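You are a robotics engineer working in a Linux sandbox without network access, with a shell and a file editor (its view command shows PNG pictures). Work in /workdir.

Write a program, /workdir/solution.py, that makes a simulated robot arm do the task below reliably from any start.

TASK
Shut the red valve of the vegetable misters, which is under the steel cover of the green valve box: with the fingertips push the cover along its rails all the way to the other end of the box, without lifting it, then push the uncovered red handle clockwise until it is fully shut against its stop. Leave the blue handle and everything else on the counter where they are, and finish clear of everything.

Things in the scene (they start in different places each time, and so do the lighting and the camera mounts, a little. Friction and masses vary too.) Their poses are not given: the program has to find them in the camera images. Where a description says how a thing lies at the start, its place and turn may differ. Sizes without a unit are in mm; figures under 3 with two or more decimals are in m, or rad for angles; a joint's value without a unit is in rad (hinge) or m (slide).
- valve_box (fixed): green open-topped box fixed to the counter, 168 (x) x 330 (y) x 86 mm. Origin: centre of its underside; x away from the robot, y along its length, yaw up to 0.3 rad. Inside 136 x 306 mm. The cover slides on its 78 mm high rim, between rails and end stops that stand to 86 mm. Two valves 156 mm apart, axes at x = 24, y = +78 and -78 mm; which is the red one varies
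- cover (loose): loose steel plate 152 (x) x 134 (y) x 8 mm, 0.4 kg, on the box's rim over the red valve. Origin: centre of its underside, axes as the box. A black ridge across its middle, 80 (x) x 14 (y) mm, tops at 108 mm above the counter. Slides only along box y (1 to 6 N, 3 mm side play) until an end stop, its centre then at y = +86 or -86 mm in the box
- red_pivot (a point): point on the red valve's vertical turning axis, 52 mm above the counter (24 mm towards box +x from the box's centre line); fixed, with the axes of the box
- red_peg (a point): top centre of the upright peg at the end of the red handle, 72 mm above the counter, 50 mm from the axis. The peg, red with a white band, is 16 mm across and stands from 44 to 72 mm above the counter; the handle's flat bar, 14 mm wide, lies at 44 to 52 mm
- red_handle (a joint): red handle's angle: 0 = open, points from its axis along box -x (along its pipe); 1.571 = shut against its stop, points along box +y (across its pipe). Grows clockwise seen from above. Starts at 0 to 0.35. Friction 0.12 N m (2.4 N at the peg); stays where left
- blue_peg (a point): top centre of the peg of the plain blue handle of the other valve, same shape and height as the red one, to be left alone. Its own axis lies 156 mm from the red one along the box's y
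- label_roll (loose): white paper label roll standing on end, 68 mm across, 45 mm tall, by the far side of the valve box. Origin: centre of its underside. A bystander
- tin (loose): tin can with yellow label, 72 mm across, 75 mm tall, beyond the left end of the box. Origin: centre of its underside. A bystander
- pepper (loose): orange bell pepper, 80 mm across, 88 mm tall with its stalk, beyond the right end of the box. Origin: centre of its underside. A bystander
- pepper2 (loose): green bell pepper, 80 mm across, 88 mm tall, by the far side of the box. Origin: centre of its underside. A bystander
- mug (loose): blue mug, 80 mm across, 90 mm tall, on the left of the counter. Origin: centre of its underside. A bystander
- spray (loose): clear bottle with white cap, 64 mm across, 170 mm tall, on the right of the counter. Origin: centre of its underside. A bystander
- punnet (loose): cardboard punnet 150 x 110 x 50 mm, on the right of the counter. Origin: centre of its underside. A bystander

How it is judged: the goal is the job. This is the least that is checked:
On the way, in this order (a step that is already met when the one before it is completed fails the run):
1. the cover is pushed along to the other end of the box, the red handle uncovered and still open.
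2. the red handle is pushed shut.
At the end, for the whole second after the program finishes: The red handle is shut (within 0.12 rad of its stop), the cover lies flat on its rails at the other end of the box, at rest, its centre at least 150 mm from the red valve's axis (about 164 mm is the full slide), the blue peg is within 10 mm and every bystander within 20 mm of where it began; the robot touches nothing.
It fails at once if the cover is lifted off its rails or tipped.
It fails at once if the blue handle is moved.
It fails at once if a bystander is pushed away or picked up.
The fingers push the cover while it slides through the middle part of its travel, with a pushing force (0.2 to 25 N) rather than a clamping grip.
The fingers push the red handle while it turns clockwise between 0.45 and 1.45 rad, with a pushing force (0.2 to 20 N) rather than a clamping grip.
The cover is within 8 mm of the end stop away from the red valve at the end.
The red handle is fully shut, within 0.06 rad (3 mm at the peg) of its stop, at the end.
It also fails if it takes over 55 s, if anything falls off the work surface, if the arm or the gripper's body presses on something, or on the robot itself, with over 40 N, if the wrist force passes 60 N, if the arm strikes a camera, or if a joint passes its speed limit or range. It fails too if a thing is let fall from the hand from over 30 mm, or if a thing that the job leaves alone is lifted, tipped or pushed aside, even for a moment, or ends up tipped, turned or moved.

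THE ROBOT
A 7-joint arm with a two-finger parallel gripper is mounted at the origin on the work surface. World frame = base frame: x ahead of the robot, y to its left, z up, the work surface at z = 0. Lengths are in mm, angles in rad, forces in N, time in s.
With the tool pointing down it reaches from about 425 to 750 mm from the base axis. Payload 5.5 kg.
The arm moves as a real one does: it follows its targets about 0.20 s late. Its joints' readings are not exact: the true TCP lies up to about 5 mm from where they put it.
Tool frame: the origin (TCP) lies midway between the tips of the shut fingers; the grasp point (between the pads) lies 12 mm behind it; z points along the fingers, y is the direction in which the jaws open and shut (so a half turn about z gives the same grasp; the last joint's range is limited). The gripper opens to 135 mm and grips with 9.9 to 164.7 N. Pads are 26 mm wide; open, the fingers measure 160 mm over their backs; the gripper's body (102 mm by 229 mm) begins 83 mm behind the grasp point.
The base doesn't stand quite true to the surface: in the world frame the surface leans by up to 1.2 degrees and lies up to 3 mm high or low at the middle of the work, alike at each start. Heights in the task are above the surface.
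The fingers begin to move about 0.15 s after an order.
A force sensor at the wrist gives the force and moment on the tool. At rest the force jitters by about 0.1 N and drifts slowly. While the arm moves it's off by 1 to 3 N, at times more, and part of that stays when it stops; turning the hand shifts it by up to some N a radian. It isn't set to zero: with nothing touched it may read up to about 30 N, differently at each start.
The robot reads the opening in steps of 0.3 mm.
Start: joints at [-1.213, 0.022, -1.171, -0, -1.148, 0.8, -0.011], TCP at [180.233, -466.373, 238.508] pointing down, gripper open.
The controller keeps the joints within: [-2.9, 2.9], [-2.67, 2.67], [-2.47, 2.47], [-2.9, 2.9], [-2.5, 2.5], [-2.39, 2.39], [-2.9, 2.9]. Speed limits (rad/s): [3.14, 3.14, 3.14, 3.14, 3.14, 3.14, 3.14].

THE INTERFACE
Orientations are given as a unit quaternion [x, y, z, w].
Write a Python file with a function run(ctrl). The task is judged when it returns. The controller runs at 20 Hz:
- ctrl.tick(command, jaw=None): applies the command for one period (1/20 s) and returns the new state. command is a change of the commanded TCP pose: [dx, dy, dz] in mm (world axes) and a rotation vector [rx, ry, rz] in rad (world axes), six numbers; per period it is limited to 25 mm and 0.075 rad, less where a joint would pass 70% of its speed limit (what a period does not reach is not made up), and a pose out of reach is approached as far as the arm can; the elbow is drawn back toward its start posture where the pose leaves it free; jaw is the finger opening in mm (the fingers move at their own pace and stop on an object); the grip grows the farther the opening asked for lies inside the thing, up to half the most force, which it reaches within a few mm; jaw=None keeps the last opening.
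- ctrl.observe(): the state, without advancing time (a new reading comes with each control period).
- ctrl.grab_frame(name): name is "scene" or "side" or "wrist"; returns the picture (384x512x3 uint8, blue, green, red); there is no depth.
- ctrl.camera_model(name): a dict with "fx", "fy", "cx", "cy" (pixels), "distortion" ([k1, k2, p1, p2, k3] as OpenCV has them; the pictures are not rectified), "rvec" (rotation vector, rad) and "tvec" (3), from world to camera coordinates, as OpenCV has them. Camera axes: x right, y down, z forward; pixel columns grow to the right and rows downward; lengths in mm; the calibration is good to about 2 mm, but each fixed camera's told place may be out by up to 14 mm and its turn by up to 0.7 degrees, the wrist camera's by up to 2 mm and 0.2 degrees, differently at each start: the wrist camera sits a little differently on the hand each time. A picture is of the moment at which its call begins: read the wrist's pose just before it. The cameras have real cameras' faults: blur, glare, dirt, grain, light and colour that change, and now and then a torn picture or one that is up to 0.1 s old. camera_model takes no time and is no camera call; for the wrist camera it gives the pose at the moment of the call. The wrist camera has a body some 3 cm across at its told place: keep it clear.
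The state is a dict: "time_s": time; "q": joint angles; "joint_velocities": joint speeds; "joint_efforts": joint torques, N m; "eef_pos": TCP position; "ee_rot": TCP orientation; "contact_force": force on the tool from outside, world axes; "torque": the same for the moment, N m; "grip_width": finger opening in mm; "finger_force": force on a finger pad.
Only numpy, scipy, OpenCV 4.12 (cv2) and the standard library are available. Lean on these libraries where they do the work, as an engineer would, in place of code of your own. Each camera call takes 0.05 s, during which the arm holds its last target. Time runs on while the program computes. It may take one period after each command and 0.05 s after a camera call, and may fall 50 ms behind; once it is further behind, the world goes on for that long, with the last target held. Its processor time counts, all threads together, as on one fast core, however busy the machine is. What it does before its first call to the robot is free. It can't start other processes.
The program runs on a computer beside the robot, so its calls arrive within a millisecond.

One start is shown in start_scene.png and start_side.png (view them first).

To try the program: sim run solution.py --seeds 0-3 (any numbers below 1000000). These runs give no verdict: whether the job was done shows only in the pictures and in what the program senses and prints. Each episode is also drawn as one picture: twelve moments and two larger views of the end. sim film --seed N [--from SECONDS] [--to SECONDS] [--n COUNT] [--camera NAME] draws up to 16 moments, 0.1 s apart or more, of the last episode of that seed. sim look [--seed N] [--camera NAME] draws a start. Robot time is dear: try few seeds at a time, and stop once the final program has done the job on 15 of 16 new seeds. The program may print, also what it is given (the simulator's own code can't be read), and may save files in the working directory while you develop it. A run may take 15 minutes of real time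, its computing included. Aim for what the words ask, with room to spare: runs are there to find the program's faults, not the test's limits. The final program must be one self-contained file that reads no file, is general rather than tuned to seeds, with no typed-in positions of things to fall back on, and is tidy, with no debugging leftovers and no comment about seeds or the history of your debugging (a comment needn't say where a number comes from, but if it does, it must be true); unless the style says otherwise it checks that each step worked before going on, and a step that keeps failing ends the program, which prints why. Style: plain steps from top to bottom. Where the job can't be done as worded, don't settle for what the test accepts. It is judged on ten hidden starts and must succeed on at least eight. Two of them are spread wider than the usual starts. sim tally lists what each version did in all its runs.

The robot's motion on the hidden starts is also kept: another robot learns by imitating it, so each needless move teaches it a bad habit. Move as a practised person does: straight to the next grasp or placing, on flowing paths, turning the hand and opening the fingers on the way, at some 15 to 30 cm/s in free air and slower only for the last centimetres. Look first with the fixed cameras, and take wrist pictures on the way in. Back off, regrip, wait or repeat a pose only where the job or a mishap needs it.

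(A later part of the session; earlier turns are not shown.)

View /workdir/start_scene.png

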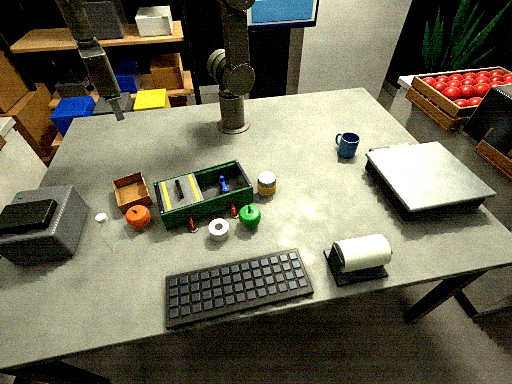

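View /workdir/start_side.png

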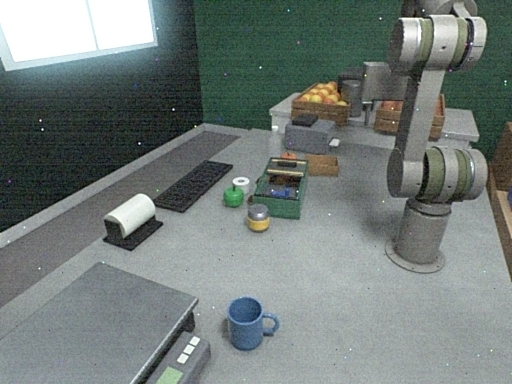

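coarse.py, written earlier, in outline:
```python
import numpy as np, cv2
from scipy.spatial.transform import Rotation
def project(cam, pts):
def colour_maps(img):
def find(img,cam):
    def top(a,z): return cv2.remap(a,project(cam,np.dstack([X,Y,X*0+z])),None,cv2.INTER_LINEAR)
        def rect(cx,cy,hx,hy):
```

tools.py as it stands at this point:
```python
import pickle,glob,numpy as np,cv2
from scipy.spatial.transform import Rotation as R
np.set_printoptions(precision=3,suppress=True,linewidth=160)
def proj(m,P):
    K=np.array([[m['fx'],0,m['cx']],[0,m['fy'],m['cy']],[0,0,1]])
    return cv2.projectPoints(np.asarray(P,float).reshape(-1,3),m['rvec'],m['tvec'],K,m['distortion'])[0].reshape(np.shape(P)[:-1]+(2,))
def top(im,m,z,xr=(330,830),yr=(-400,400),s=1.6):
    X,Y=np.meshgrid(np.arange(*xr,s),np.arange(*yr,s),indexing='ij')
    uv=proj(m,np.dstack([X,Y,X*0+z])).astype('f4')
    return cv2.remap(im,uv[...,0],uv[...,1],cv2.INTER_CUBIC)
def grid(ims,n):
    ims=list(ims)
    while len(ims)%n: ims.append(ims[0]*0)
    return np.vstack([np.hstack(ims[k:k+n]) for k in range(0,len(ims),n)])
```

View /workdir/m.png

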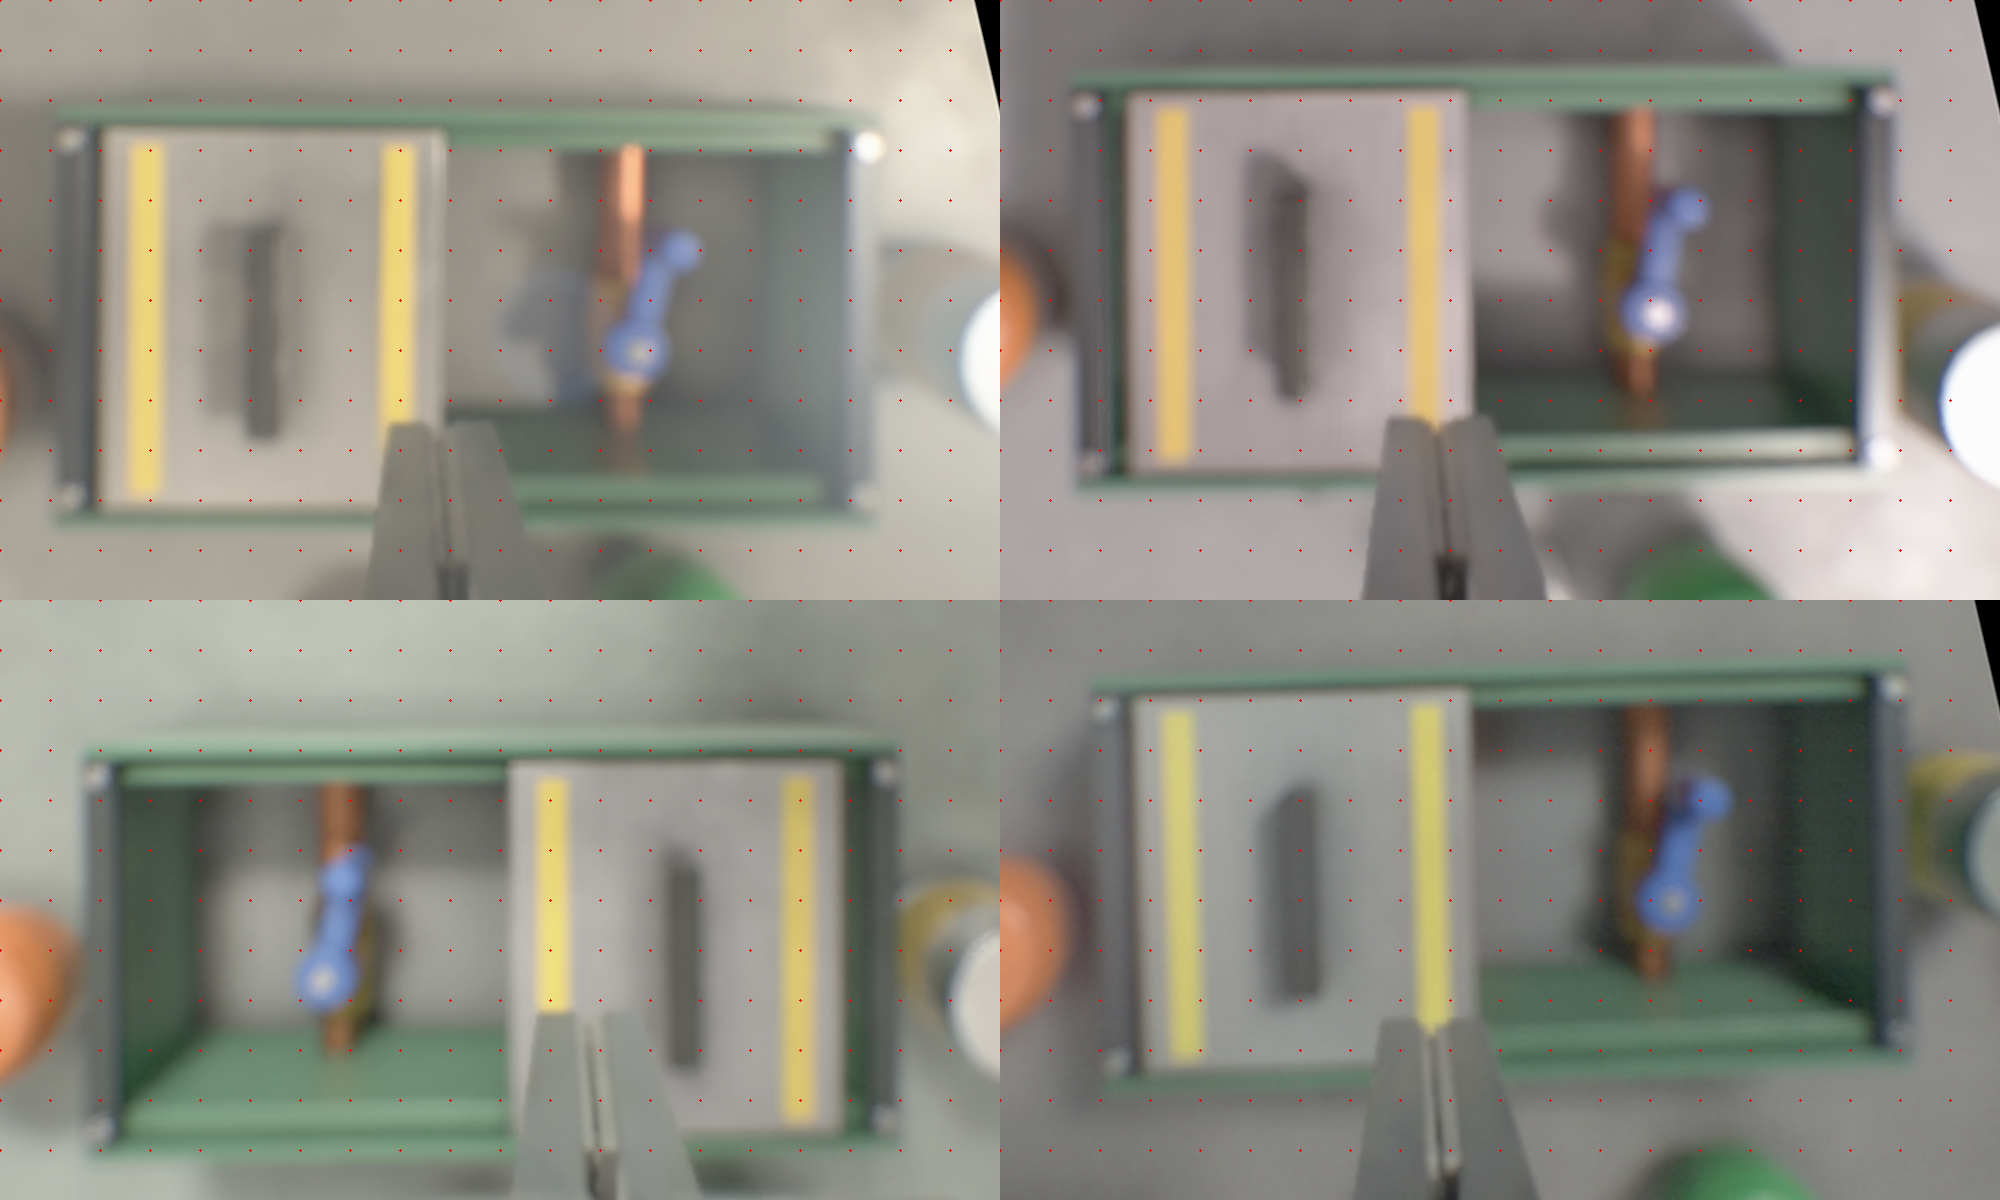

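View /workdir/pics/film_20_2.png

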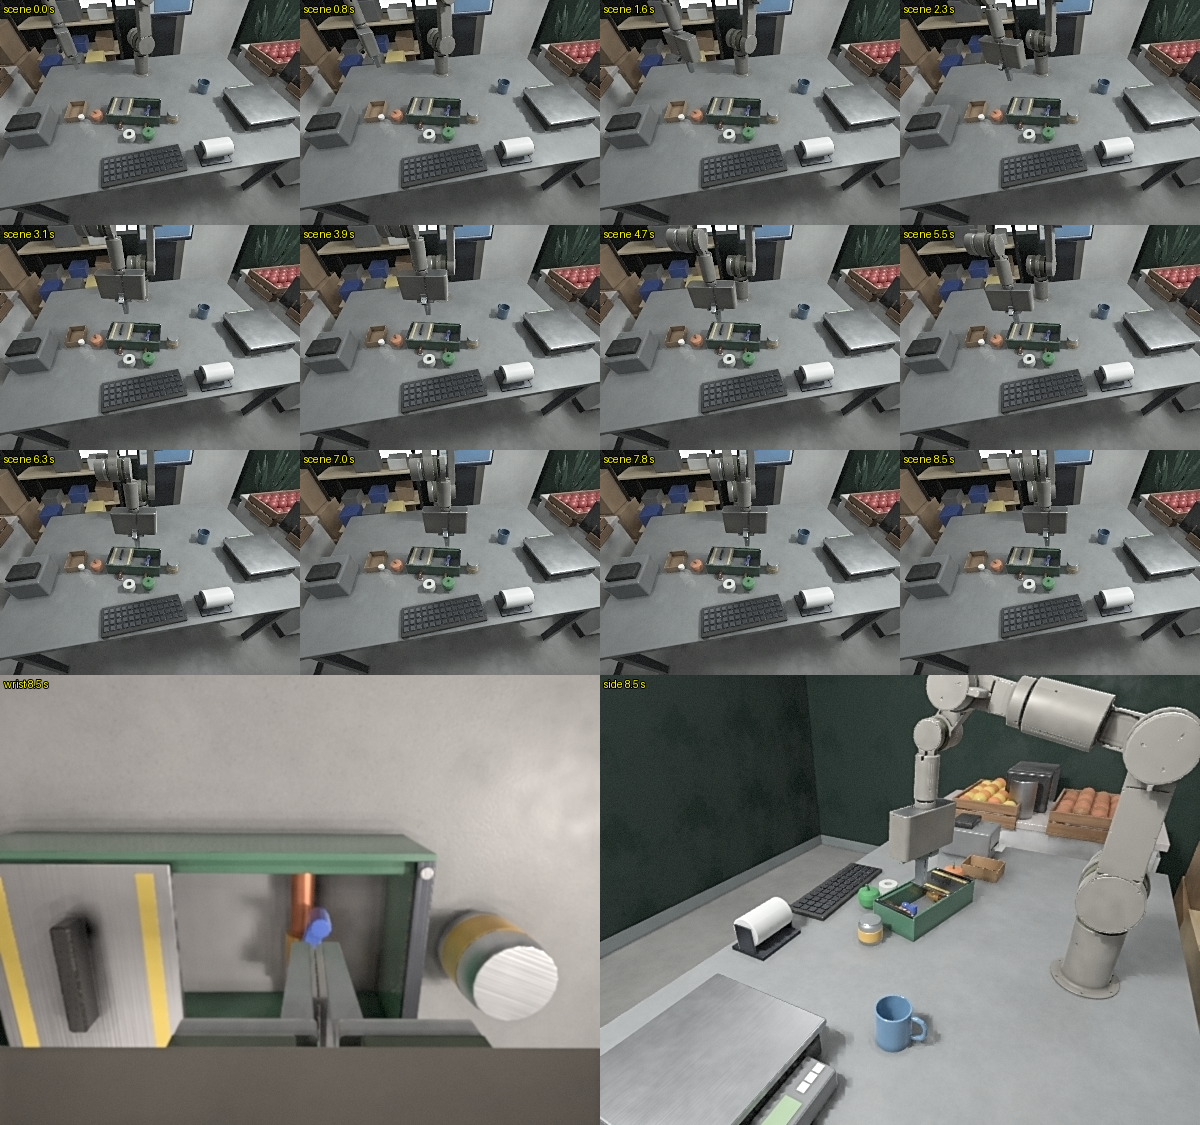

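```bash
cd /workdir; cat > fit.py <<'E'
import numpy as np, cv2
from coarse import project
from scipy.optimize import least_squares
from scipy.ndimage import gaussian_filter1d
from collections import namedtuple
Box=namedtuple('Box','x y z yaw slide')
def turn(a):
    c,s=np.cos(a),np.sin(a); return np.array([[c,-s,0],[s,c,0],[0,0,1]])
def to_world(box,p): return np.asarray(p,float)@turn(box.yaw).T+box[:3]
def to_box(box,p): return (np.asarray(p,float)-box[:3])@turn(box.yaw)
def centre(cam): return -cv2.Rodrigues(np.asarray(cam['rvec'],float))[0].T@np.ravel(cam['tvec'])
def edges(box,eye):
    E=[]  # x,y,z,axis,sign,channel,on cover, half length
    for m in(-50,50):
        for s in(-1,1):
            E+=[(x,m+6*s,86,1,-s,0,1,10) for x in range(-55,56,22)]
            E+=[(70*s,m,86,0,-s,0,1,3)]
    for y in range(-150,151,25):
        E+=[(84,y,86,0,-1,1,0,10),(-84,y,0 if eye[0]<-84 else 86,0,1,1,0,10)]
        if abs(y-box.slide)>85 and abs(y)<140: E+=[(-68,y,78,0,-1,1,0,10)]
    for s in(-1,1):
        E+=[(x,165*s,86,1,0,2,0,10) for x in range(-55,56,22)]
    return np.array(E,float)
def fit(img,cam,box,dbg=None):
    b,g,r=cv2.split(np.log(cv2.GaussianBlur(img,(0,0),1).astype('f4')+15))
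    maps=cv2.merge([(r+g)/2-b,2*(g-(r+b)/2),g])
    eye=centre(cam)
    for reach in(36,8,4):
        E=edges(box,to_box(box,eye)); n=len(E)
        axis=E[:,3].astype(int);sign=E[:,4];ch=E[:,5].astype(int);cov=E[:,6]
        N=np.eye(3)[axis];T=np.eye(3)[1-axis]
        P=E[:,:3]+np.outer(cov,[0,box.slide,0])
        off=np.arange(-reach-3,reach+3.1,.5 if reach<10 else 1);h=off[1]-off[0]
        S=P[:,None,None]+N[:,None,None]*off[None,None,:,None]+(T*E[:,7:8])[:,None,None]*np.linspace(-1,1,5)[None,:,None,None]
        uv=project(cam,to_world(box,S))
        u,v=uv[...,0],uv[...,1]
        ok=((u>3)&(u<508)&(v>3)&(v<288)&~((v>220)&(abs(u-270)<42))).all(1)
        val=cv2.remap(maps,uv.reshape(n*5,-1,2),None,cv2.INTER_LINEAR).reshape(n,5,-1,3).mean(1)[np.arange(n),:,ch]
        G=gaussian_filter1d(val,1/h,axis=1,order=1)/h
        G=np.where(sign[:,None]==0,abs(G),G*sign[:,None])*ok
        if reach>10:
            d=[off[np.argmax(np.tanh(G[axis==a]/.03).sum(0))] for a in(0,1)]
            box=Box(*to_world(box,[*d,0]),*box[3:]);continue
        k=G.argmax(1);i=np.arange(n);good=(k>1)&(k<len(off)-2)&(G[i,k]>.008)
        k=k.clip(2,len(off)-3);good&=ok[i,k-2]&ok[i,k+2]
        seen=to_world(box,P+N*off[k,None])[good]; w=np.tanh(G[i,k]/.03)[good]
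        e=E[good];ax=axis[good];j=np.arange(len(e));b0=np.array(box)
        def res(p):
            B=Box(*p)
            q=to_box(B,eye+(seen-eye)*((e[:,2]+B.z-eye[2])/(seen[:,2]-eye[2]))[:,None])
            q[:,1]-=e[:,6]*B.slide
            return np.r_[(q-e[:,:3])[j,ax]*w,(p-b0)/[30,30,15,.3,15]]
        sol=least_squares(res,b0,loss='cauchy',f_scale=.8,x_scale=[1,1,1,.01,1],max_nfev=12)
        box=Box(*sol.x)
    r=sol.fun[:-5]/w
    if dbg is not None: dbg.update(seen=seen,r=r,e=e,w=w)
    return box,(abs(r)<1.5).sum(),ok[:,len(off)//2].sum()
E
python3 -c "
from tools import *
from fit import *
import time
ims=[];A={}
for f in sorted(glob.glob('d/p1_*')):
  D=pickle.load(open(f,'rb'));x,y,yaw,side=D['box']
  for s,m,im in D['shots']:
    d={};t=time.time();b,n,N=fit(im,m,Box(x,y,0,yaw,side*82),d);print(np.array(b),n,N,round(time.time()-t,3))
    im=im.copy()
    for p,r,e in zip(proj(m,d['seen']),d['r'],d['e']):
      cv2.circle(im,tuple(np.round(p).astype(int)),1,(0,0,255) if abs(r)>1.5 else (255,0,0),-1); A.setdefault((e[3],e[int(e[3])]),[]).append(r)
    ims.append(im)
for k in sorted(A):print(np.array(k),np.percentile(A[k],[10,50,90]))
cv2.imwrite('m.png',grid(ims,4))"
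```

View /workdir/m.png

```text
[ 516.365 -112.377   -3.268   -0.243  -78.469] 42 62 0.018
[ 514.142 -111.937   -2.258   -0.249  -78.068] 45 62 0.013
[ 517.446 -110.756    0.126   -0.239  -78.965] 33 39 0.011
[ 529.418 -107.58     2.717   -0.246  -84.041] 22 31 0.013
[465.281 -30.889  -1.672   0.044 -78.584] 54 62 0.015
[463.161 -18.48    0.967   0.044 -90.527] 52 64 0.014
[463.61  -23.979   2.856   0.047 -84.204] 28 40 0.012
[474.126 -34.307   4.514   0.049 -72.295] 29 37 0.013
[510.545  34.364  -5.794  -0.074  74.759] 43 60 0.014
[510.979  34.451  -5.538  -0.074  74.496] 42 60 0.013
[521.451  33.771  -4.658  -0.075  74.756] 27 34 0.013
[508.951  27.667  -6.646  -0.066  82.99 ] 33 38 0.013
[460.037 162.684  -4.926   0.266 -78.906] 53 62 0.012
[458.866 163.38   -3.261   0.269 -79.554] 52 63 0.012
[458.63  164.758  -5.606   0.27  -79.864] 44 46 0.014
[459.012 160.458   2.155   0.262 -74.452] 38 43 0.013
[  0. -84.] [-0.746  0.026  2.347]
[  0. -70.] [-3.697 -0.039  0.837]
[  0. -68.] [-3.761  0.162  1.526]
[ 0. 70.] [-3.594 -0.861  0.792]
[ 0. 84.] [-2.922 -0.631  0.85 ]
[   1. -165.] [-2.29   0.032  2.503]
[  1. -56.] [-0.784 -0.049  0.529]
[  1. -44.] [-0.518 -0.11   0.503]
[ 1. 44.] [-0.148  0.347  0.94 ]
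[ 1. 56.] [-0.98  -0.047  0.848]
[  1. 165.] [-3.7    0.057  3.516]
```

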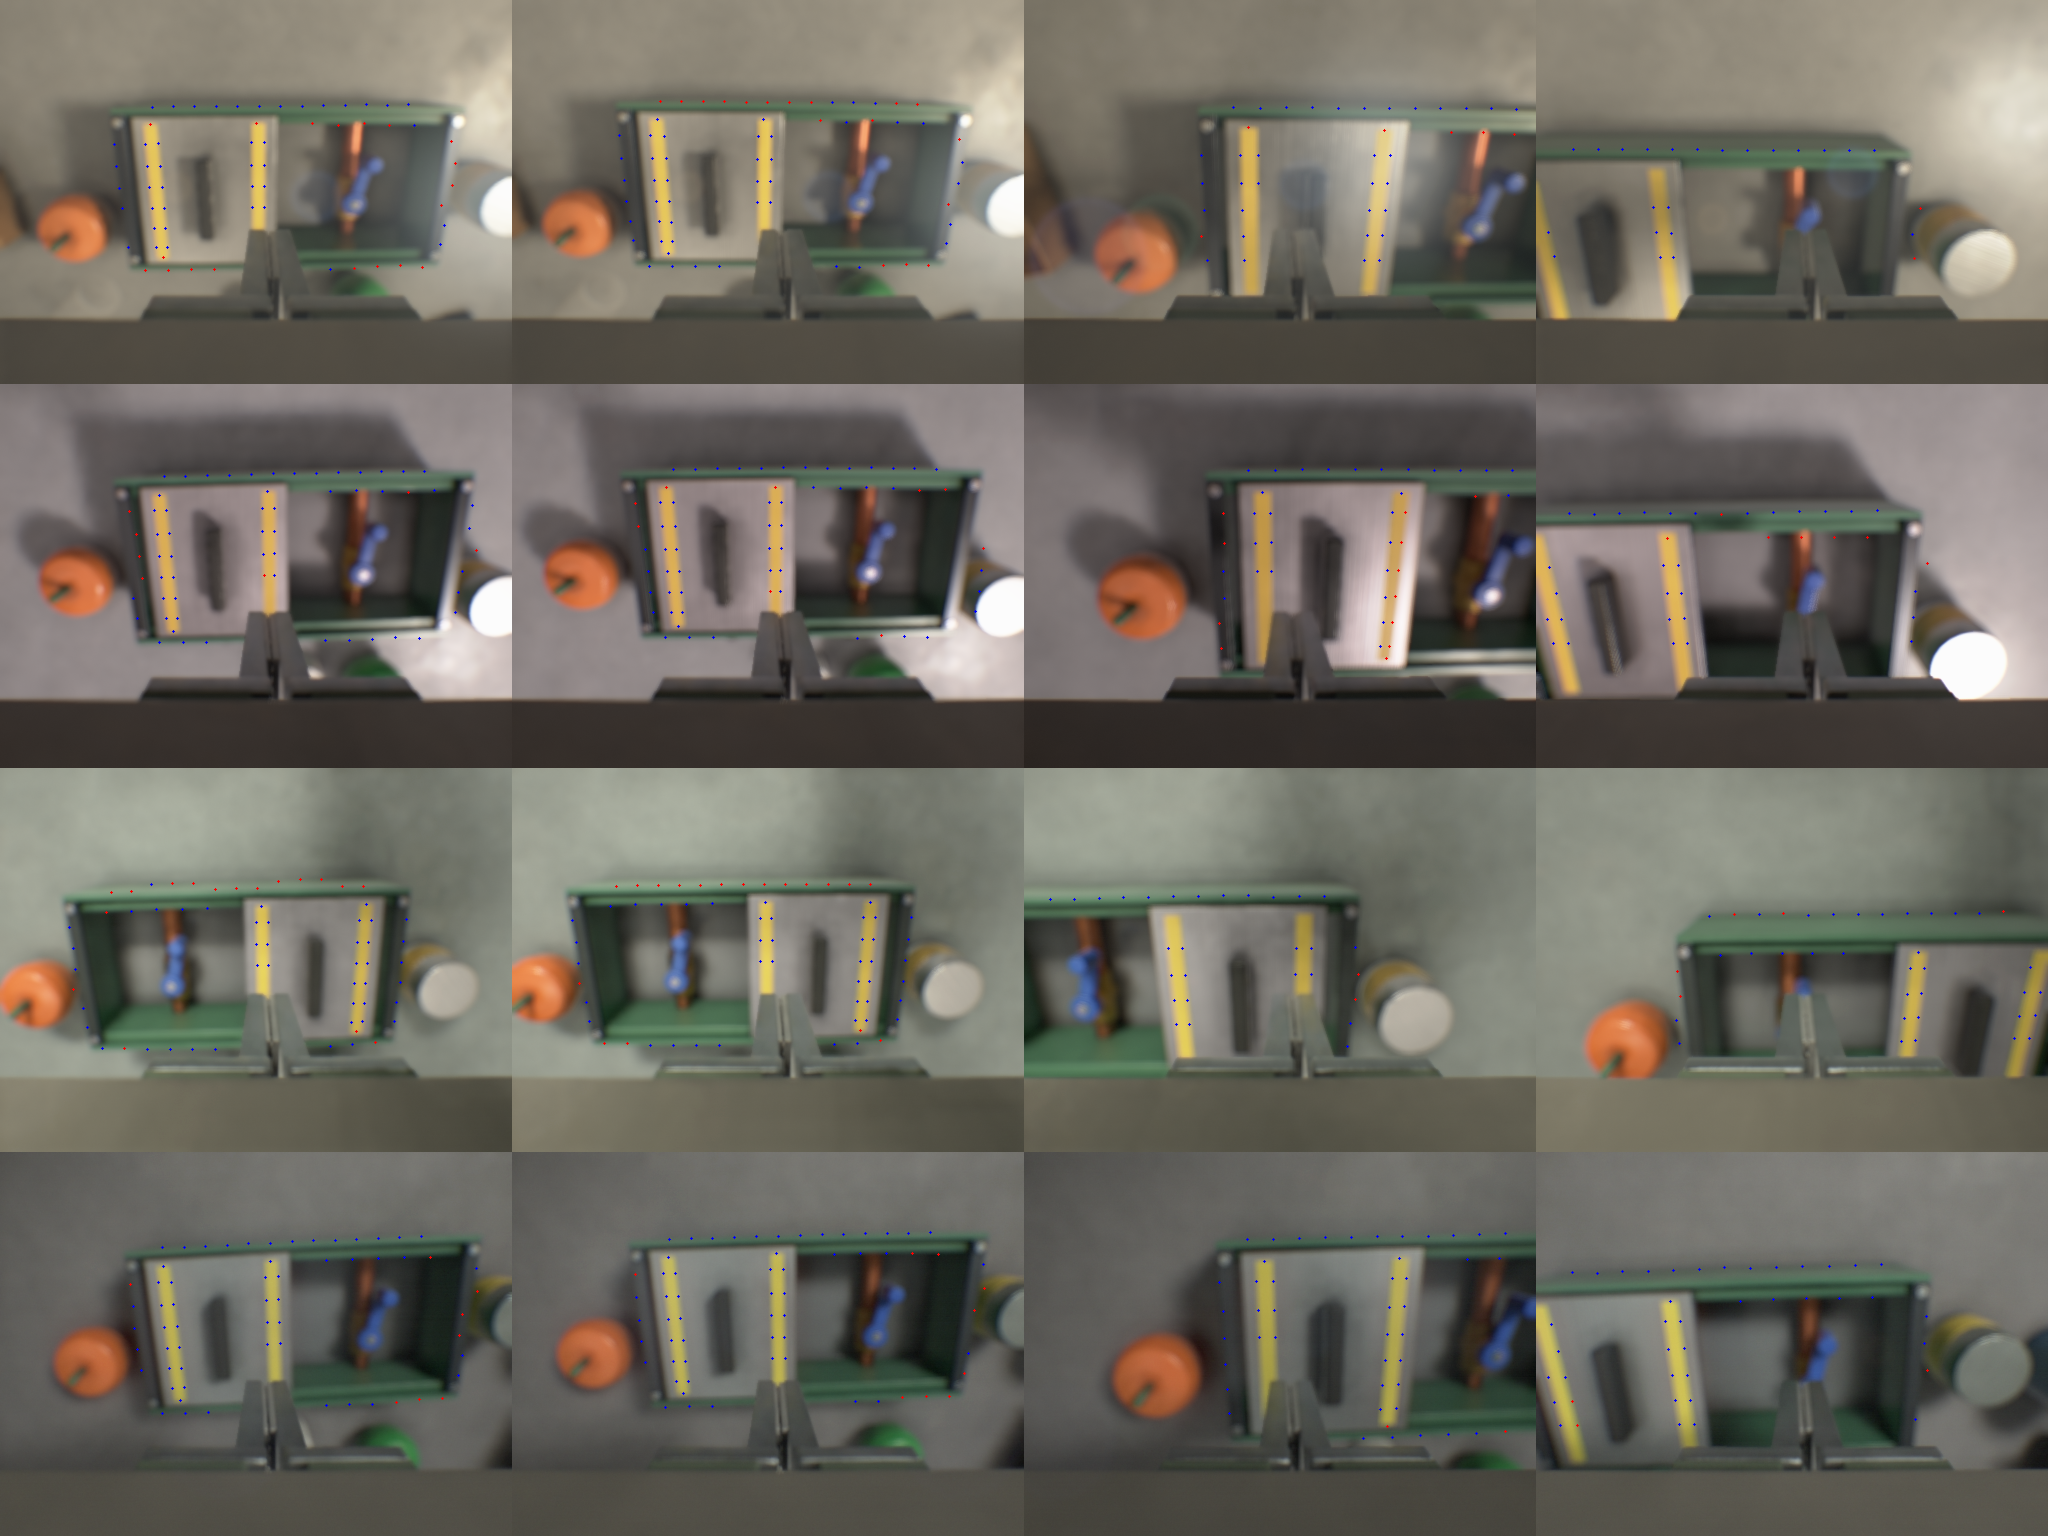

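```bash
cd /workdir; cat > solution.py <<'E'
"""Slide the valve box's cover to the other end, then push the red handle shut.

Both pushes are made with the back of the shut fingers, the hand pointing down.
Lengths are in mm, angles in rad, forces in N. A hand pose is (x, y, z, yaw).
"""
from collections import namedtuple

import cv2
import numpy as np
from scipy.optimize import least_squares
from scipy.spatial.transform import Rotation
from scipy.special import expit

DT = 0.05

# The valve box, in its own frame.
COVER_TOP, COVER_END, RIDGE_HALF = 86.0, 86.0, 7.0
STRIPE_Y, STRIPE_HALF_X, STRIPE_HALF_Y = 50.0, 70.0, 6.0   # the cover's yellow stripes
PIVOT_X, PIVOT_Y = 24.0, 78.0
HUB_RADIUS, BAR_HALF, BAR_TOP = 13.0, 7.0, 52.0
PEG_ARM, PEG_RADIUS, PEG_TOP = 50.0, 8.0, 72.0
SHUT = np.pi / 2

# The pushes.
FINGER_HALF = 12.8                  # from the TCP to the back of a shut finger
RIDGE_PUSH_Z, PEG_PUSH_Z = 95.0, 60.0
GAP = 10.0                          # the fingers come down this far behind what they push
TOUCH_SPEED, CREEP_SPEED = 35.0, 10.0
CREEP_ZONE = 7.0                    # creep from this far before a stop
STOP_TOLERANCE = 8.0                # a stop must be felt this near to where it was seen
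STOP_RISE = 4.0                     # rise over the sliding force that marks a stop
FORCE_LIMIT = 14.0
TRIES = 3

Frame = namedtuple("Frame", "x y z yaw")
View = namedtuple("View", "image camera")


class Failed(Exception):
    """A step could not be done; the message says why."""


# ---------------------------------------------------------------- geometry

def turn(yaw):
    c, s = np.cos(yaw), np.sin(yaw)
    return np.array([[c, -s, 0], [s, c, 0], [0, 0, 1]])


def to_world(frame, points):
    return np.asarray(points, float) @ turn(frame.yaw).T + frame[:3]


def to_frame(frame, points):
    return (np.asarray(points, float) - frame[:3]) @ turn(frame.yaw)


def shifted(frame, x, y):
    return Frame(*to_world(frame, [x, y, 0]), frame.yaw)


def hand_pose(frame, x, y, z, twist=0.0):
    """Hand at a point of a frame, its jaws along the frame's y, turned clockwise by twist."""
    return np.append(to_world(frame, [x, y, z]), frame.yaw + np.pi - twist)


def hand_velocity(frame, x, y, z):
    return np.append(turn(frame.yaw) @ [x, y, z], 0.0)


def project(camera, points):
    """Pixels of world points, as a map for cv2.remap (cv2.projectPoints is too slow for grids)."""
    p = points @ Rotation.from_rotvec(camera["rvec"]).as_matrix().T + camera["tvec"]
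    xy = p[..., :2] / p[..., 2:]
    r2 = np.sum(xy ** 2, axis=-1, keepdims=True)
    k1, k2, _, _, k3 = camera["distortion"]
    xy *= 1 + r2 * (k1 + r2 * (k2 + r2 * k3))
    return (xy * [camera["fx"], camera["fy"]] + [camera["cx"], camera["cy"]]).astype(np.float32)


def level_grid(frame, half_x, half_y, z, cell):
    """World points of a level grid about a frame's origin."""
    x, y = np.meshgrid(np.arange(-half_x, half_x + 0.1, cell),
                       np.arange(-half_y, half_y + 0.1, cell), indexing="ij")
    return to_world(frame, np.dstack([x, y, np.full_like(x, z)]))


# ---------------------------------------------------------------- vision

def look(ctrl, name):
    camera = ctrl.camera_model(name)
    return View(ctrl.grab_frame(name), camera)


def colour_map(image, colour):
    """How strongly each pixel has a colour, whatever its brightness."""
    b, g, r = cv2.split(cv2.GaussianBlur(image.astype(np.float32), (0, 0), 0.7))
    excess = {"green": lambda: g - np.maximum(r, b), "blue": lambda: b - np.maximum(r, g),
              "yellow": lambda: np.minimum(r, g) - b, "red": lambda: r - g - np.abs(g - b)}
    return excess[colour]() / ((b + g + r) / 3 + 25)


def search_box(view):
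    """Match a plan of the box all over the counter. Returns score, box and the cover's end (+1/-1)."""
    cell, half_x, half_y = 4.0, 140, 200
    counter = Frame(560.0, 0.0, 0.0, 0.0)
    grey = np.median(view.image[100:300:4, 100:400:4].reshape(-1, 3), axis=0) + 1
    image = (view.image * (grey.mean() / grey)).astype(np.float32)

    def from_above(picture, z):
        pixels = project(view.camera, level_grid(counter, 380, 560, z, cell))
        return cv2.remap(picture, pixels, None, cv2.INTER_LINEAR)

    green = from_above(np.clip(colour_map(image, "green") / 0.15, 0, 1), COVER_TOP / 2)
    yellow = from_above(np.clip(colour_map(image, "yellow") / 0.3, 0, 1), COVER_TOP)
    blue = from_above(np.clip(colour_map(image, "blue") / 0.4, 0, 1), BAR_TOP)
    light = from_above(np.log(cv2.cvtColor(image, cv2.COLOR_BGR2GRAY) + 20), COVER_TOP)
    slope = np.dstack([cv2.Sobel(light, -1, 0, 1), cv2.Sobel(light, -1, 1, 0)])
    offsets = level_grid(Frame(0.0, 0.0, 0.0, 0.0), half_x, half_y, 0, cell)

    def patch(x, y, size_x, size_y):
        inside = np.clip(([size_x, size_y] - np.abs(plan - [x, y])) / cell + 0.5, 0, 1).prod(axis=2)
        return inside / inside.sum()

    def match(picture, pattern):
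        return cv2.matchTemplate(picture.astype(np.float32), pattern.astype(np.float32), cv2.TM_CCORR)

    found = []
    for yaw in np.arange(-0.48, 0.49, 0.04):
        plan = (offsets @ turn(yaw))[..., :2]
        edges = np.tanh(np.abs(slope @ turn(yaw)[:2, :2]) / 1.2)
        rim = patch(-84, 0, 3, 165) + patch(84, 0, 3, 165) - patch(0, -165, 84, 3) - patch(0, 165, 84, 3)
        body = (match(edges[..., 0] - edges[..., 1], rim / 2)
                + match(green, patch(84, 0, 25, 150) - patch(0, 0, half_x, half_y)))
        for end in (-1, 1):
            stripes = (patch(0, end * 30, 70, 8) + patch(0, end * 130, 70, 8)) / 2 - patch(0, end * 80, 70, 30)
            handle = patch(0, -end * PIVOT_Y, 35, 12) - patch(0, -end * PIVOT_Y, 60, 60)
            score = body + match(yellow, stripes) + match(blue, handle)
            x, y = cell * (np.unravel_index(score.argmax(), score.shape) - (np.array(score.shape) - 1) / 2)
            found.append((score.max(), shifted(counter, x, y)._replace(yaw=yaw), end))
    return max(found)


def sample_wrist(view, colour, points):
    """The colour seen towards each world point, and whether it is in the picture and clear of the hand."""
    pixels = project(view.camera, points)
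    u, v = pixels[..., 0], pixels[..., 1]
    fingers = (v > 220) & (np.abs(u - 270) < 42)
    seen = (u > 2) & (u < 509) & (v > 2) & (v < 288) & ~fingers
    return cv2.remap(colour_map(view.image, colour), pixels, None, cv2.INTER_LINEAR), seen


def sight_lines(view, points):
    """Returns a function that gives where the lines of sight through points cross a height."""
    eye = -Rotation.from_rotvec(view.camera["rvec"]).inv().apply(view.camera["tvec"])
    rays = (points - eye) / (points[:, 2:] - eye[2])
    return lambda z: eye + rays * (z - eye[2])


def fit_shape(depth_inside, values, guess, scale):
    """Fit a blurred shape to colour samples. Returns its parameters and the correlation reached."""
    def unit(a):
        return (a - a.mean()) / (a.std() + 1e-9)

    def misfit(step):
        return np.append(unit(expit(depth_inside(guess + step * scale) / 1.3)) - target, 0.1 * step)

    target = unit(values)
    fit = least_squares(misfit, np.zeros(len(guess)), method="lm", ftol=1e-3, max_nfev=60)
    return guess + fit.x * scale, 1 - fit.cost / len(values)


def stripes_depth(points):
    """How far inside a yellow stripe points of the cover's frame lie."""
    return np.minimum(STRIPE_HALF_X - np.abs(points[..., 0]),
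                      STRIPE_HALF_Y - np.abs(np.abs(points[..., 1]) - STRIPE_Y))


def locate_cover(view, guess):
    """The cover's frame (on the counter, under its centre) from its stripes, or None."""
    points = level_grid(guess, 120, 104, COVER_TOP, 2.0)
    values, seen = sample_wrist(view, "yellow", points)
    if seen.mean() < 0.3:
        return None
    values = np.where(seen, np.clip(values - np.median(values[seen]), 0, 0.5), 0)
    pattern = expit(stripes_depth(to_frame(guess, level_grid(guess, 80, 64, 0, 2.0))) / 1.3)
    score = cv2.matchTemplate(values, pattern.astype(np.float32), cv2.TM_CCOEFF)
    guess = shifted(guess, *(2.0 * np.array(np.unravel_index(score.argmax(), score.shape)) - 40))

    near = seen & (stripes_depth(to_frame(guess, points)) > -8)
    if near.sum() < 600:
        return None
    at = sight_lines(view, points[near])
    pose, quality = fit_shape(lambda p: stripes_depth(to_frame(Frame(*p), at(p[2] + COVER_TOP))),
                              values[near], np.array(guess), np.array([1, 1, 1, 0.01]))
    return Frame(*pose) if quality > 0.7 else None


def locate_handle(view, colour, guess):
    """A handle's pivot frame and its angle, or None."""
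    points = level_grid(shifted(guess, -20, 20), 56, 56, BAR_TOP, 2.0)
    values, seen = sample_wrist(view, colour, points)
    if seen.mean() < 0.3:
        return None
    values = np.clip(values[seen] - np.median(values[seen]), 0, None)
    at = sight_lines(view, points[seen])
    low, high = (to_frame(guess, at(guess.z + z))[:, :2] @ [1, 1j] for z in (BAR_TOP - 2, PEG_TOP))

    def distance(start, span):
        return np.abs(start + span * np.clip(-(start / (span + 1e-9)).real, 0, 1))

    def depth_inside(p):
        pivot, arm = p[0] + 1j * p[1], -PEG_ARM * np.exp(-1j * p[2])
        return np.max([HUB_RADIUS - np.abs(low - pivot), BAR_HALF - distance(pivot - low, arm),
                       PEG_RADIUS - distance(low - pivot - arm, high - low)], axis=0)

    starts = [np.array([0, y, angle]) for y in (-10, 0, 10) for angle in np.linspace(0, SHUT, 7)]
    start = max(starts, key=lambda p: values @ (depth_inside(p) > 0) / np.sqrt((depth_inside(p) > 0).sum() + 1))
    (x, y, angle), quality = fit_shape(depth_inside, values, start, np.array([1, 1, 0.02]))
    return (shifted(guess, x, y), angle) if quality > 0.6 else None


# ---------------------------------------------------------------- motion

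class Hand:
    """Keeps the commanded pose and velocity, so that one move flows into the next."""

    def __init__(self, ctrl):
        self.ctrl = ctrl
        self.state = ctrl.observe()
        self.pose = self.measured()
        self.velocity = np.zeros(4)

    def measured(self):
        x_axis = Rotation.from_quat(self.state["ee_rot"]).apply([1, 0, 0])
        return np.append(self.state["eef_pos"], np.arctan2(x_axis[1], x_axis[0]) % (2 * np.pi))

    def force(self):
        return np.array(self.state["contact_force"])

    def step(self, pose):
        change = pose - self.pose
        self.state = self.ctrl.tick([*change[:3], 0, 0, change[3]], jaw=0)
        self.pose, self.velocity = pose, change / DT

    def move(self, goal, speed, end_velocity=np.zeros(4)):
        """A cubic from the present pose and velocity to the goal, at a mean speed."""
        start, start_velocity = self.pose, self.velocity
        span = goal - start
        count = int(max(np.linalg.norm(span[:3]) / speed, abs(span[3]) / 0.8) / DT) + 1
        for u in np.arange(1, count + 1) / count:
            bend = u * (1 - u) * ((1 - u) * start_velocity - u * end_velocity) * count * DT
            self.step(start + span * u * u * (3 - 2 * u) + bend)
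        self.velocity = end_velocity


def push(hand, path, touch, stop, top_speed):
    """Push a thing along path(s) -> (hand pose, direction) from s = touch until its stop is felt.

    The hand ends just off the thing. Returns the s at which it met resistance, or None.
    """
    lead_in, direction = path(touch - GAP)
    hand.move(lead_in, 70, np.append(direction * TOUCH_SPEED * 0.7, 0))
    s, zero, forces, sliding = touch - GAP, hand.force(), [], []
    while s < stop + STOP_TOLERANCE + 3:
        speed = min(top_speed, np.sqrt(TOUCH_SPEED ** 2 + 600 * max(s - touch - 5, 0)),
                    np.sqrt(CREEP_SPEED ** 2 + 400 * max(stop - CREEP_ZONE - s, 0)))
        s += speed * DT
        pose, direction = path(s)
        hand.step(pose)
        reached = s - (pose - hand.measured())[:3] @ direction
        force = (zero - hand.force()) @ direction
        if reached < stop - CREEP_ZONE:
            sliding.append(force)
        limit = np.median(sliding[-8:]) + STOP_RISE if sliding and reached > stop - CREEP_ZONE else FORCE_LIMIT
        if force > min(limit, FORCE_LIMIT):
            break
    else:
        reached = None
    back = (s if reached is None else reached) - 3
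    hand.step(path(back)[0])
    hand.velocity = np.append(-direction * TOUCH_SPEED, 0)
    return reached


# ---------------------------------------------------------------- the job

def find_box(ctrl):
    """The box and the end its cover is at, from the fixed camera facing the robot."""
    for _ in range(TRIES):
        score, box, end = search_box(look(ctrl, "scene"))
        if score > 1.2:
            return box, end
    raise Failed("the valve box is not to be seen")


def approach_cover(ctrl, hand, box, end):
    """Swing over and come down towards the cover, measuring it and the box on the way."""
    cover = shifted(box, 0, end * PIVOT_Y)
    behind = end * (RIDGE_HALF + FINGER_HALF + GAP)
    covers, pivots = [], []
    hand.move(hand_pose(cover, 0, behind, 215), 210, hand_velocity(box, 0, 0, -90))
    for height in (190, 165, 140):
        view = look(ctrl, "wrist")
        seen = locate_cover(view, cover)
        if seen:
            covers.append(seen)
            cover = Frame(*np.median(covers, axis=0))
            blue = locate_handle(view, "blue", shifted(seen, PIVOT_X, -end * 2 * PIVOT_Y))
            if blue:
                pivots.append(to_frame(seen, blue[0][:3])[1])
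        hand.move(hand_pose(cover, 0, behind, height), 100, hand_velocity(box, 0, 0, -90))
    if not pivots:
        raise Failed("the wrist camera does not show the cover and the blue handle")
    slide = -end * PIVOT_Y - np.median(pivots)
    return shifted(cover, 0, -slide), slide


def slide_cover(ctrl, hand, box, end, slide):
    """Push the cover to the far end stop. Returns the red handle's angle."""
    def path(s):
        return (hand_pose(box, 0, end * (RIDGE_HALF + FINGER_HALF - s), RIDGE_PUSH_Z),
                turn(box.yaw) @ [0, -end, 0])

    reached = push(hand, path, -end * slide, COVER_END, 150)
    print('cover', box, slide, reached)
    hand.move(hand_pose(box, -8, -end * 10, 108), 90, hand_velocity(box, -20, end * 120, 10))
    view = look(ctrl, "wrist")
    cover = locate_cover(view, shifted(box, 0, -end * COVER_END))
    red = locate_handle(view, "red", shifted(box, PIVOT_X, end * PIVOT_Y))
    print(cover and to_frame(box, cover[:3]), red and (to_frame(box, red[0][:3]), red[1]))
    return red[1] if red else 0.0


def shut_handle(ctrl, hand, pivot, angle):
    """Push the peg round to its stop, the hand turning with it."""
    def path(s):
        a = s / PEG_ARM
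        outward, forward = np.array([-np.cos(a), np.sin(a), 0]), np.array([np.sin(a), np.cos(a), 0])
        x, y, _ = PEG_ARM * outward - (PEG_RADIUS + FINGER_HALF) * forward
        return hand_pose(pivot, x, y, PEG_PUSH_Z, a), turn(pivot.yaw) @ forward

    above = path(angle * PEG_ARM - GAP)[0] + [0, 0, 35, 0]
    hand.move(above, 120, hand_velocity(pivot, 0, 0, -70))
    reached = push(hand, path, angle * PEG_ARM, SHUT * PEG_ARM, 55)
    hand.move(hand.pose + hand_velocity(pivot, -4, 0, 60), 90, hand_velocity(pivot, 0, 0, 130))
    red = locate_handle(look(ctrl, "wrist"), "red", pivot)
    print('handle', reached, red and (to_frame(pivot, red[0][:3]), red[1]))


def run(ctrl):
    cv2.setNumThreads(1)
    hand = Hand(ctrl)
    try:
        box, end = find_box(ctrl)
        box, slide = approach_cover(ctrl, hand, box, end)
        angle = slide_cover(ctrl, hand, box, end, slide)
        shut_handle(ctrl, hand, shifted(box, PIVOT_X, end * PIVOT_Y), angle)
    except Failed as reason:
        print("Stopped:", reason)
    hand.move(hand.pose + [0, 0, 50, 0], 90)
    for _ in range(5):
        hand.step(hand.pose)
E
cat > rec.py <<'E'

_run=run
def run(ctrl):
    import pickle,time
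    L=dict(ticks=[],views=[])
    class C:
        def observe(s): return ctrl.observe()
        def camera_model(s,n): return ctrl.camera_model(n)
        def tick(s,c,jaw=None):
            st=ctrl.tick(c,jaw=jaw);L['ticks'].append((np.array(c),st));return st
        def grab_frame(s,n):
            st=ctrl.observe();m=ctrl.camera_model(n);im=ctrl.grab_frame(n);L['views'].append((n,st,m,im));return im
    try:_run(C())
    finally:
        k=time.time_ns();print('log',k);pickle.dump(L,open(f'd/r_{k}.pkl','wb'))
E
python3 -c "
from tools import *
from solution import *
import time,solution as S
o=S.fit_shape
def fs(*a):
  r=o(*a);print('q%.2f'%r[1],end=' ');return r
S.fit_shape=fs
for f in sorted(glob.glob('d/p1_*')):
  D=pickle.load(open(f,'rb'));x,y,yaw,side=D['box']
  for s,m,im in D['shots']:
    t=time.time();v=View(im,m);c=locate_cover(v,shifted(Frame(x,y,0,yaw),0,side*78));t1=time.time()
    b=locate_handle(v,'blue',shifted(c,24,-side*156));print(np.array(c),b and (to_frame(c,b[0][:3]),round(b[1],3)),round(t1-t,3),round(time.time()-t1,3))
for f in sorted(glob.glob('d/p0_*')):
  D=pickle.load(open(f,'rb'));t=time.time();r=search_box(View(D['scene'][0][0],D['scene'][1]));print(r[0],np.array(r[1]),r[2],time.time()-t)
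"
```

```text
q0.99 q0.90 [ 494.037 -186.634    0.486   -0.249] (array([ 22.838, 155.783,   0.   ]), np.float64(0.274)) 0.012 0.012
q0.99 q0.90 [ 494.022 -186.579    0.591   -0.249] (array([ 22.655, 155.386,   0.   ]), np.float64(0.289)) 0.008 0.01
q0.94 q0.91 [ 494.402 -186.86     0.733   -0.254] (array([ 22.159, 155.748,   0.   ]), np.float64(0.197)) 0.01 0.01
q0.99 q0.89 [ 493.95  -185.328    2.835   -0.246] (array([ 22.965, 144.876,   0.   ]), np.float64(0.501)) 0.009 0.008
q0.99 q0.91 [ 468.55  -108.652    0.685    0.046] (array([ 21.842, 150.862,   0.   ]), np.float64(0.231)) 0.011 0.011
q0.99 q0.91 [ 468.508 -108.605    0.856    0.046] (array([ 21.807, 150.621,   0.   ]), np.float64(0.236)) 0.01 0.011
q0.93 q0.90 [ 467.224 -108.381   -1.775    0.042] (array([ 22.293, 149.847,   0.   ]), np.float64(0.241)) 0.008 0.009
q1.00 q0.95 [ 468.589 -107.323    3.509    0.051] (array([ 25.521, 147.161,   0.   ]), np.float64(0.256)) 0.01 0.009
q0.99 q0.95 [516.241 109.145  -7.235  -0.077] (array([  24.507, -152.501,    0.   ]), np.float64(0.243)) 0.009 0.009
q0.99 q0.95 [516.388 109.1    -7.069  -0.077] (array([  24.378, -152.547,    0.   ]), np.float64(0.241)) 0.007 0.009
q1.00 q0.94 [516.044 109.091  -4.791  -0.074] (array([  23.107, -152.301,    0.   ]), np.float64(0.244)) 0.008 0.01
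q0.99 q0.95 [516.027 110.39   -7.712  -0.077] (array([  21.012, -153.562,    0.   ]), np.float64(0.29)) 0.009 0.008
q0.99 q0.95 [480.462  87.012  -2.357   0.268] (array([ 21.925, 156.037,   0.   ]), np.float64(0.284)) 0.009 0.011
q0.99 q0.95 [480.425  87.077  -2.279   0.268] (array([ 22.141, 155.9  ,   0.   ]), np.float64(0.282)) 0.01 0.011
q0.99 q0.93 [480.188  87.148  -3.325   0.264] (array([ 21.983, 156.024,   0.   ]), np.float64(0.263)) 0.009 0.009
q0.99 q0.98 [479.942  88.224   0.085   0.273] (array([ 22.755, 153.704,   0.   ]), np.float64(0.315)) 0.01 0.009
1.7307591 [468.   164.     0.     0.24] -1 0.23667049407958984
2.820601 [436.   16.    0.    0.2] -1 0.22969460487365723
3.1089 [508.   -96.     0.    -0.24] -1 0.23201489448547363
2.5294042 [488.    36.     0.    -0.04] 1 0.23342514038085938
3.065854 [472.   -28.     0.     0.04] -1 0.2305610179901123
1.6556699 [560.   -28.     0.    -0.08] 1 0.23689651489257812
3.0277085 [464.  -92.    0.    0.2] 1 0.22961711883544922
2.770266 [564.    76.     0.     0.12] 1 0.23658084869384766
2.6020384 [464.   108.     0.     0.16] 1 0.23100638389587402
2.8922338 [476.   -96.     0.    -0.32] -1 0.22976446151733398
2.7007608 [412.   -92.     0.    -0.28] 1 0.23404884338378906
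3.3172646 [488.  -36.    0.   -0.2] 1 0.23867082595825195
2.6547246 [500.  180.    0.   -0.2] -1 0.23259735107421875
2.9010735 [536.   -92.     0.     0.16] -1 0.23281550407409668
2.882669 [472.   -76.     0.     0.08] 1 0.23096609115600586
3.188035 [440.    0.    0.   -0.2] 1 0.24003267288208008
```

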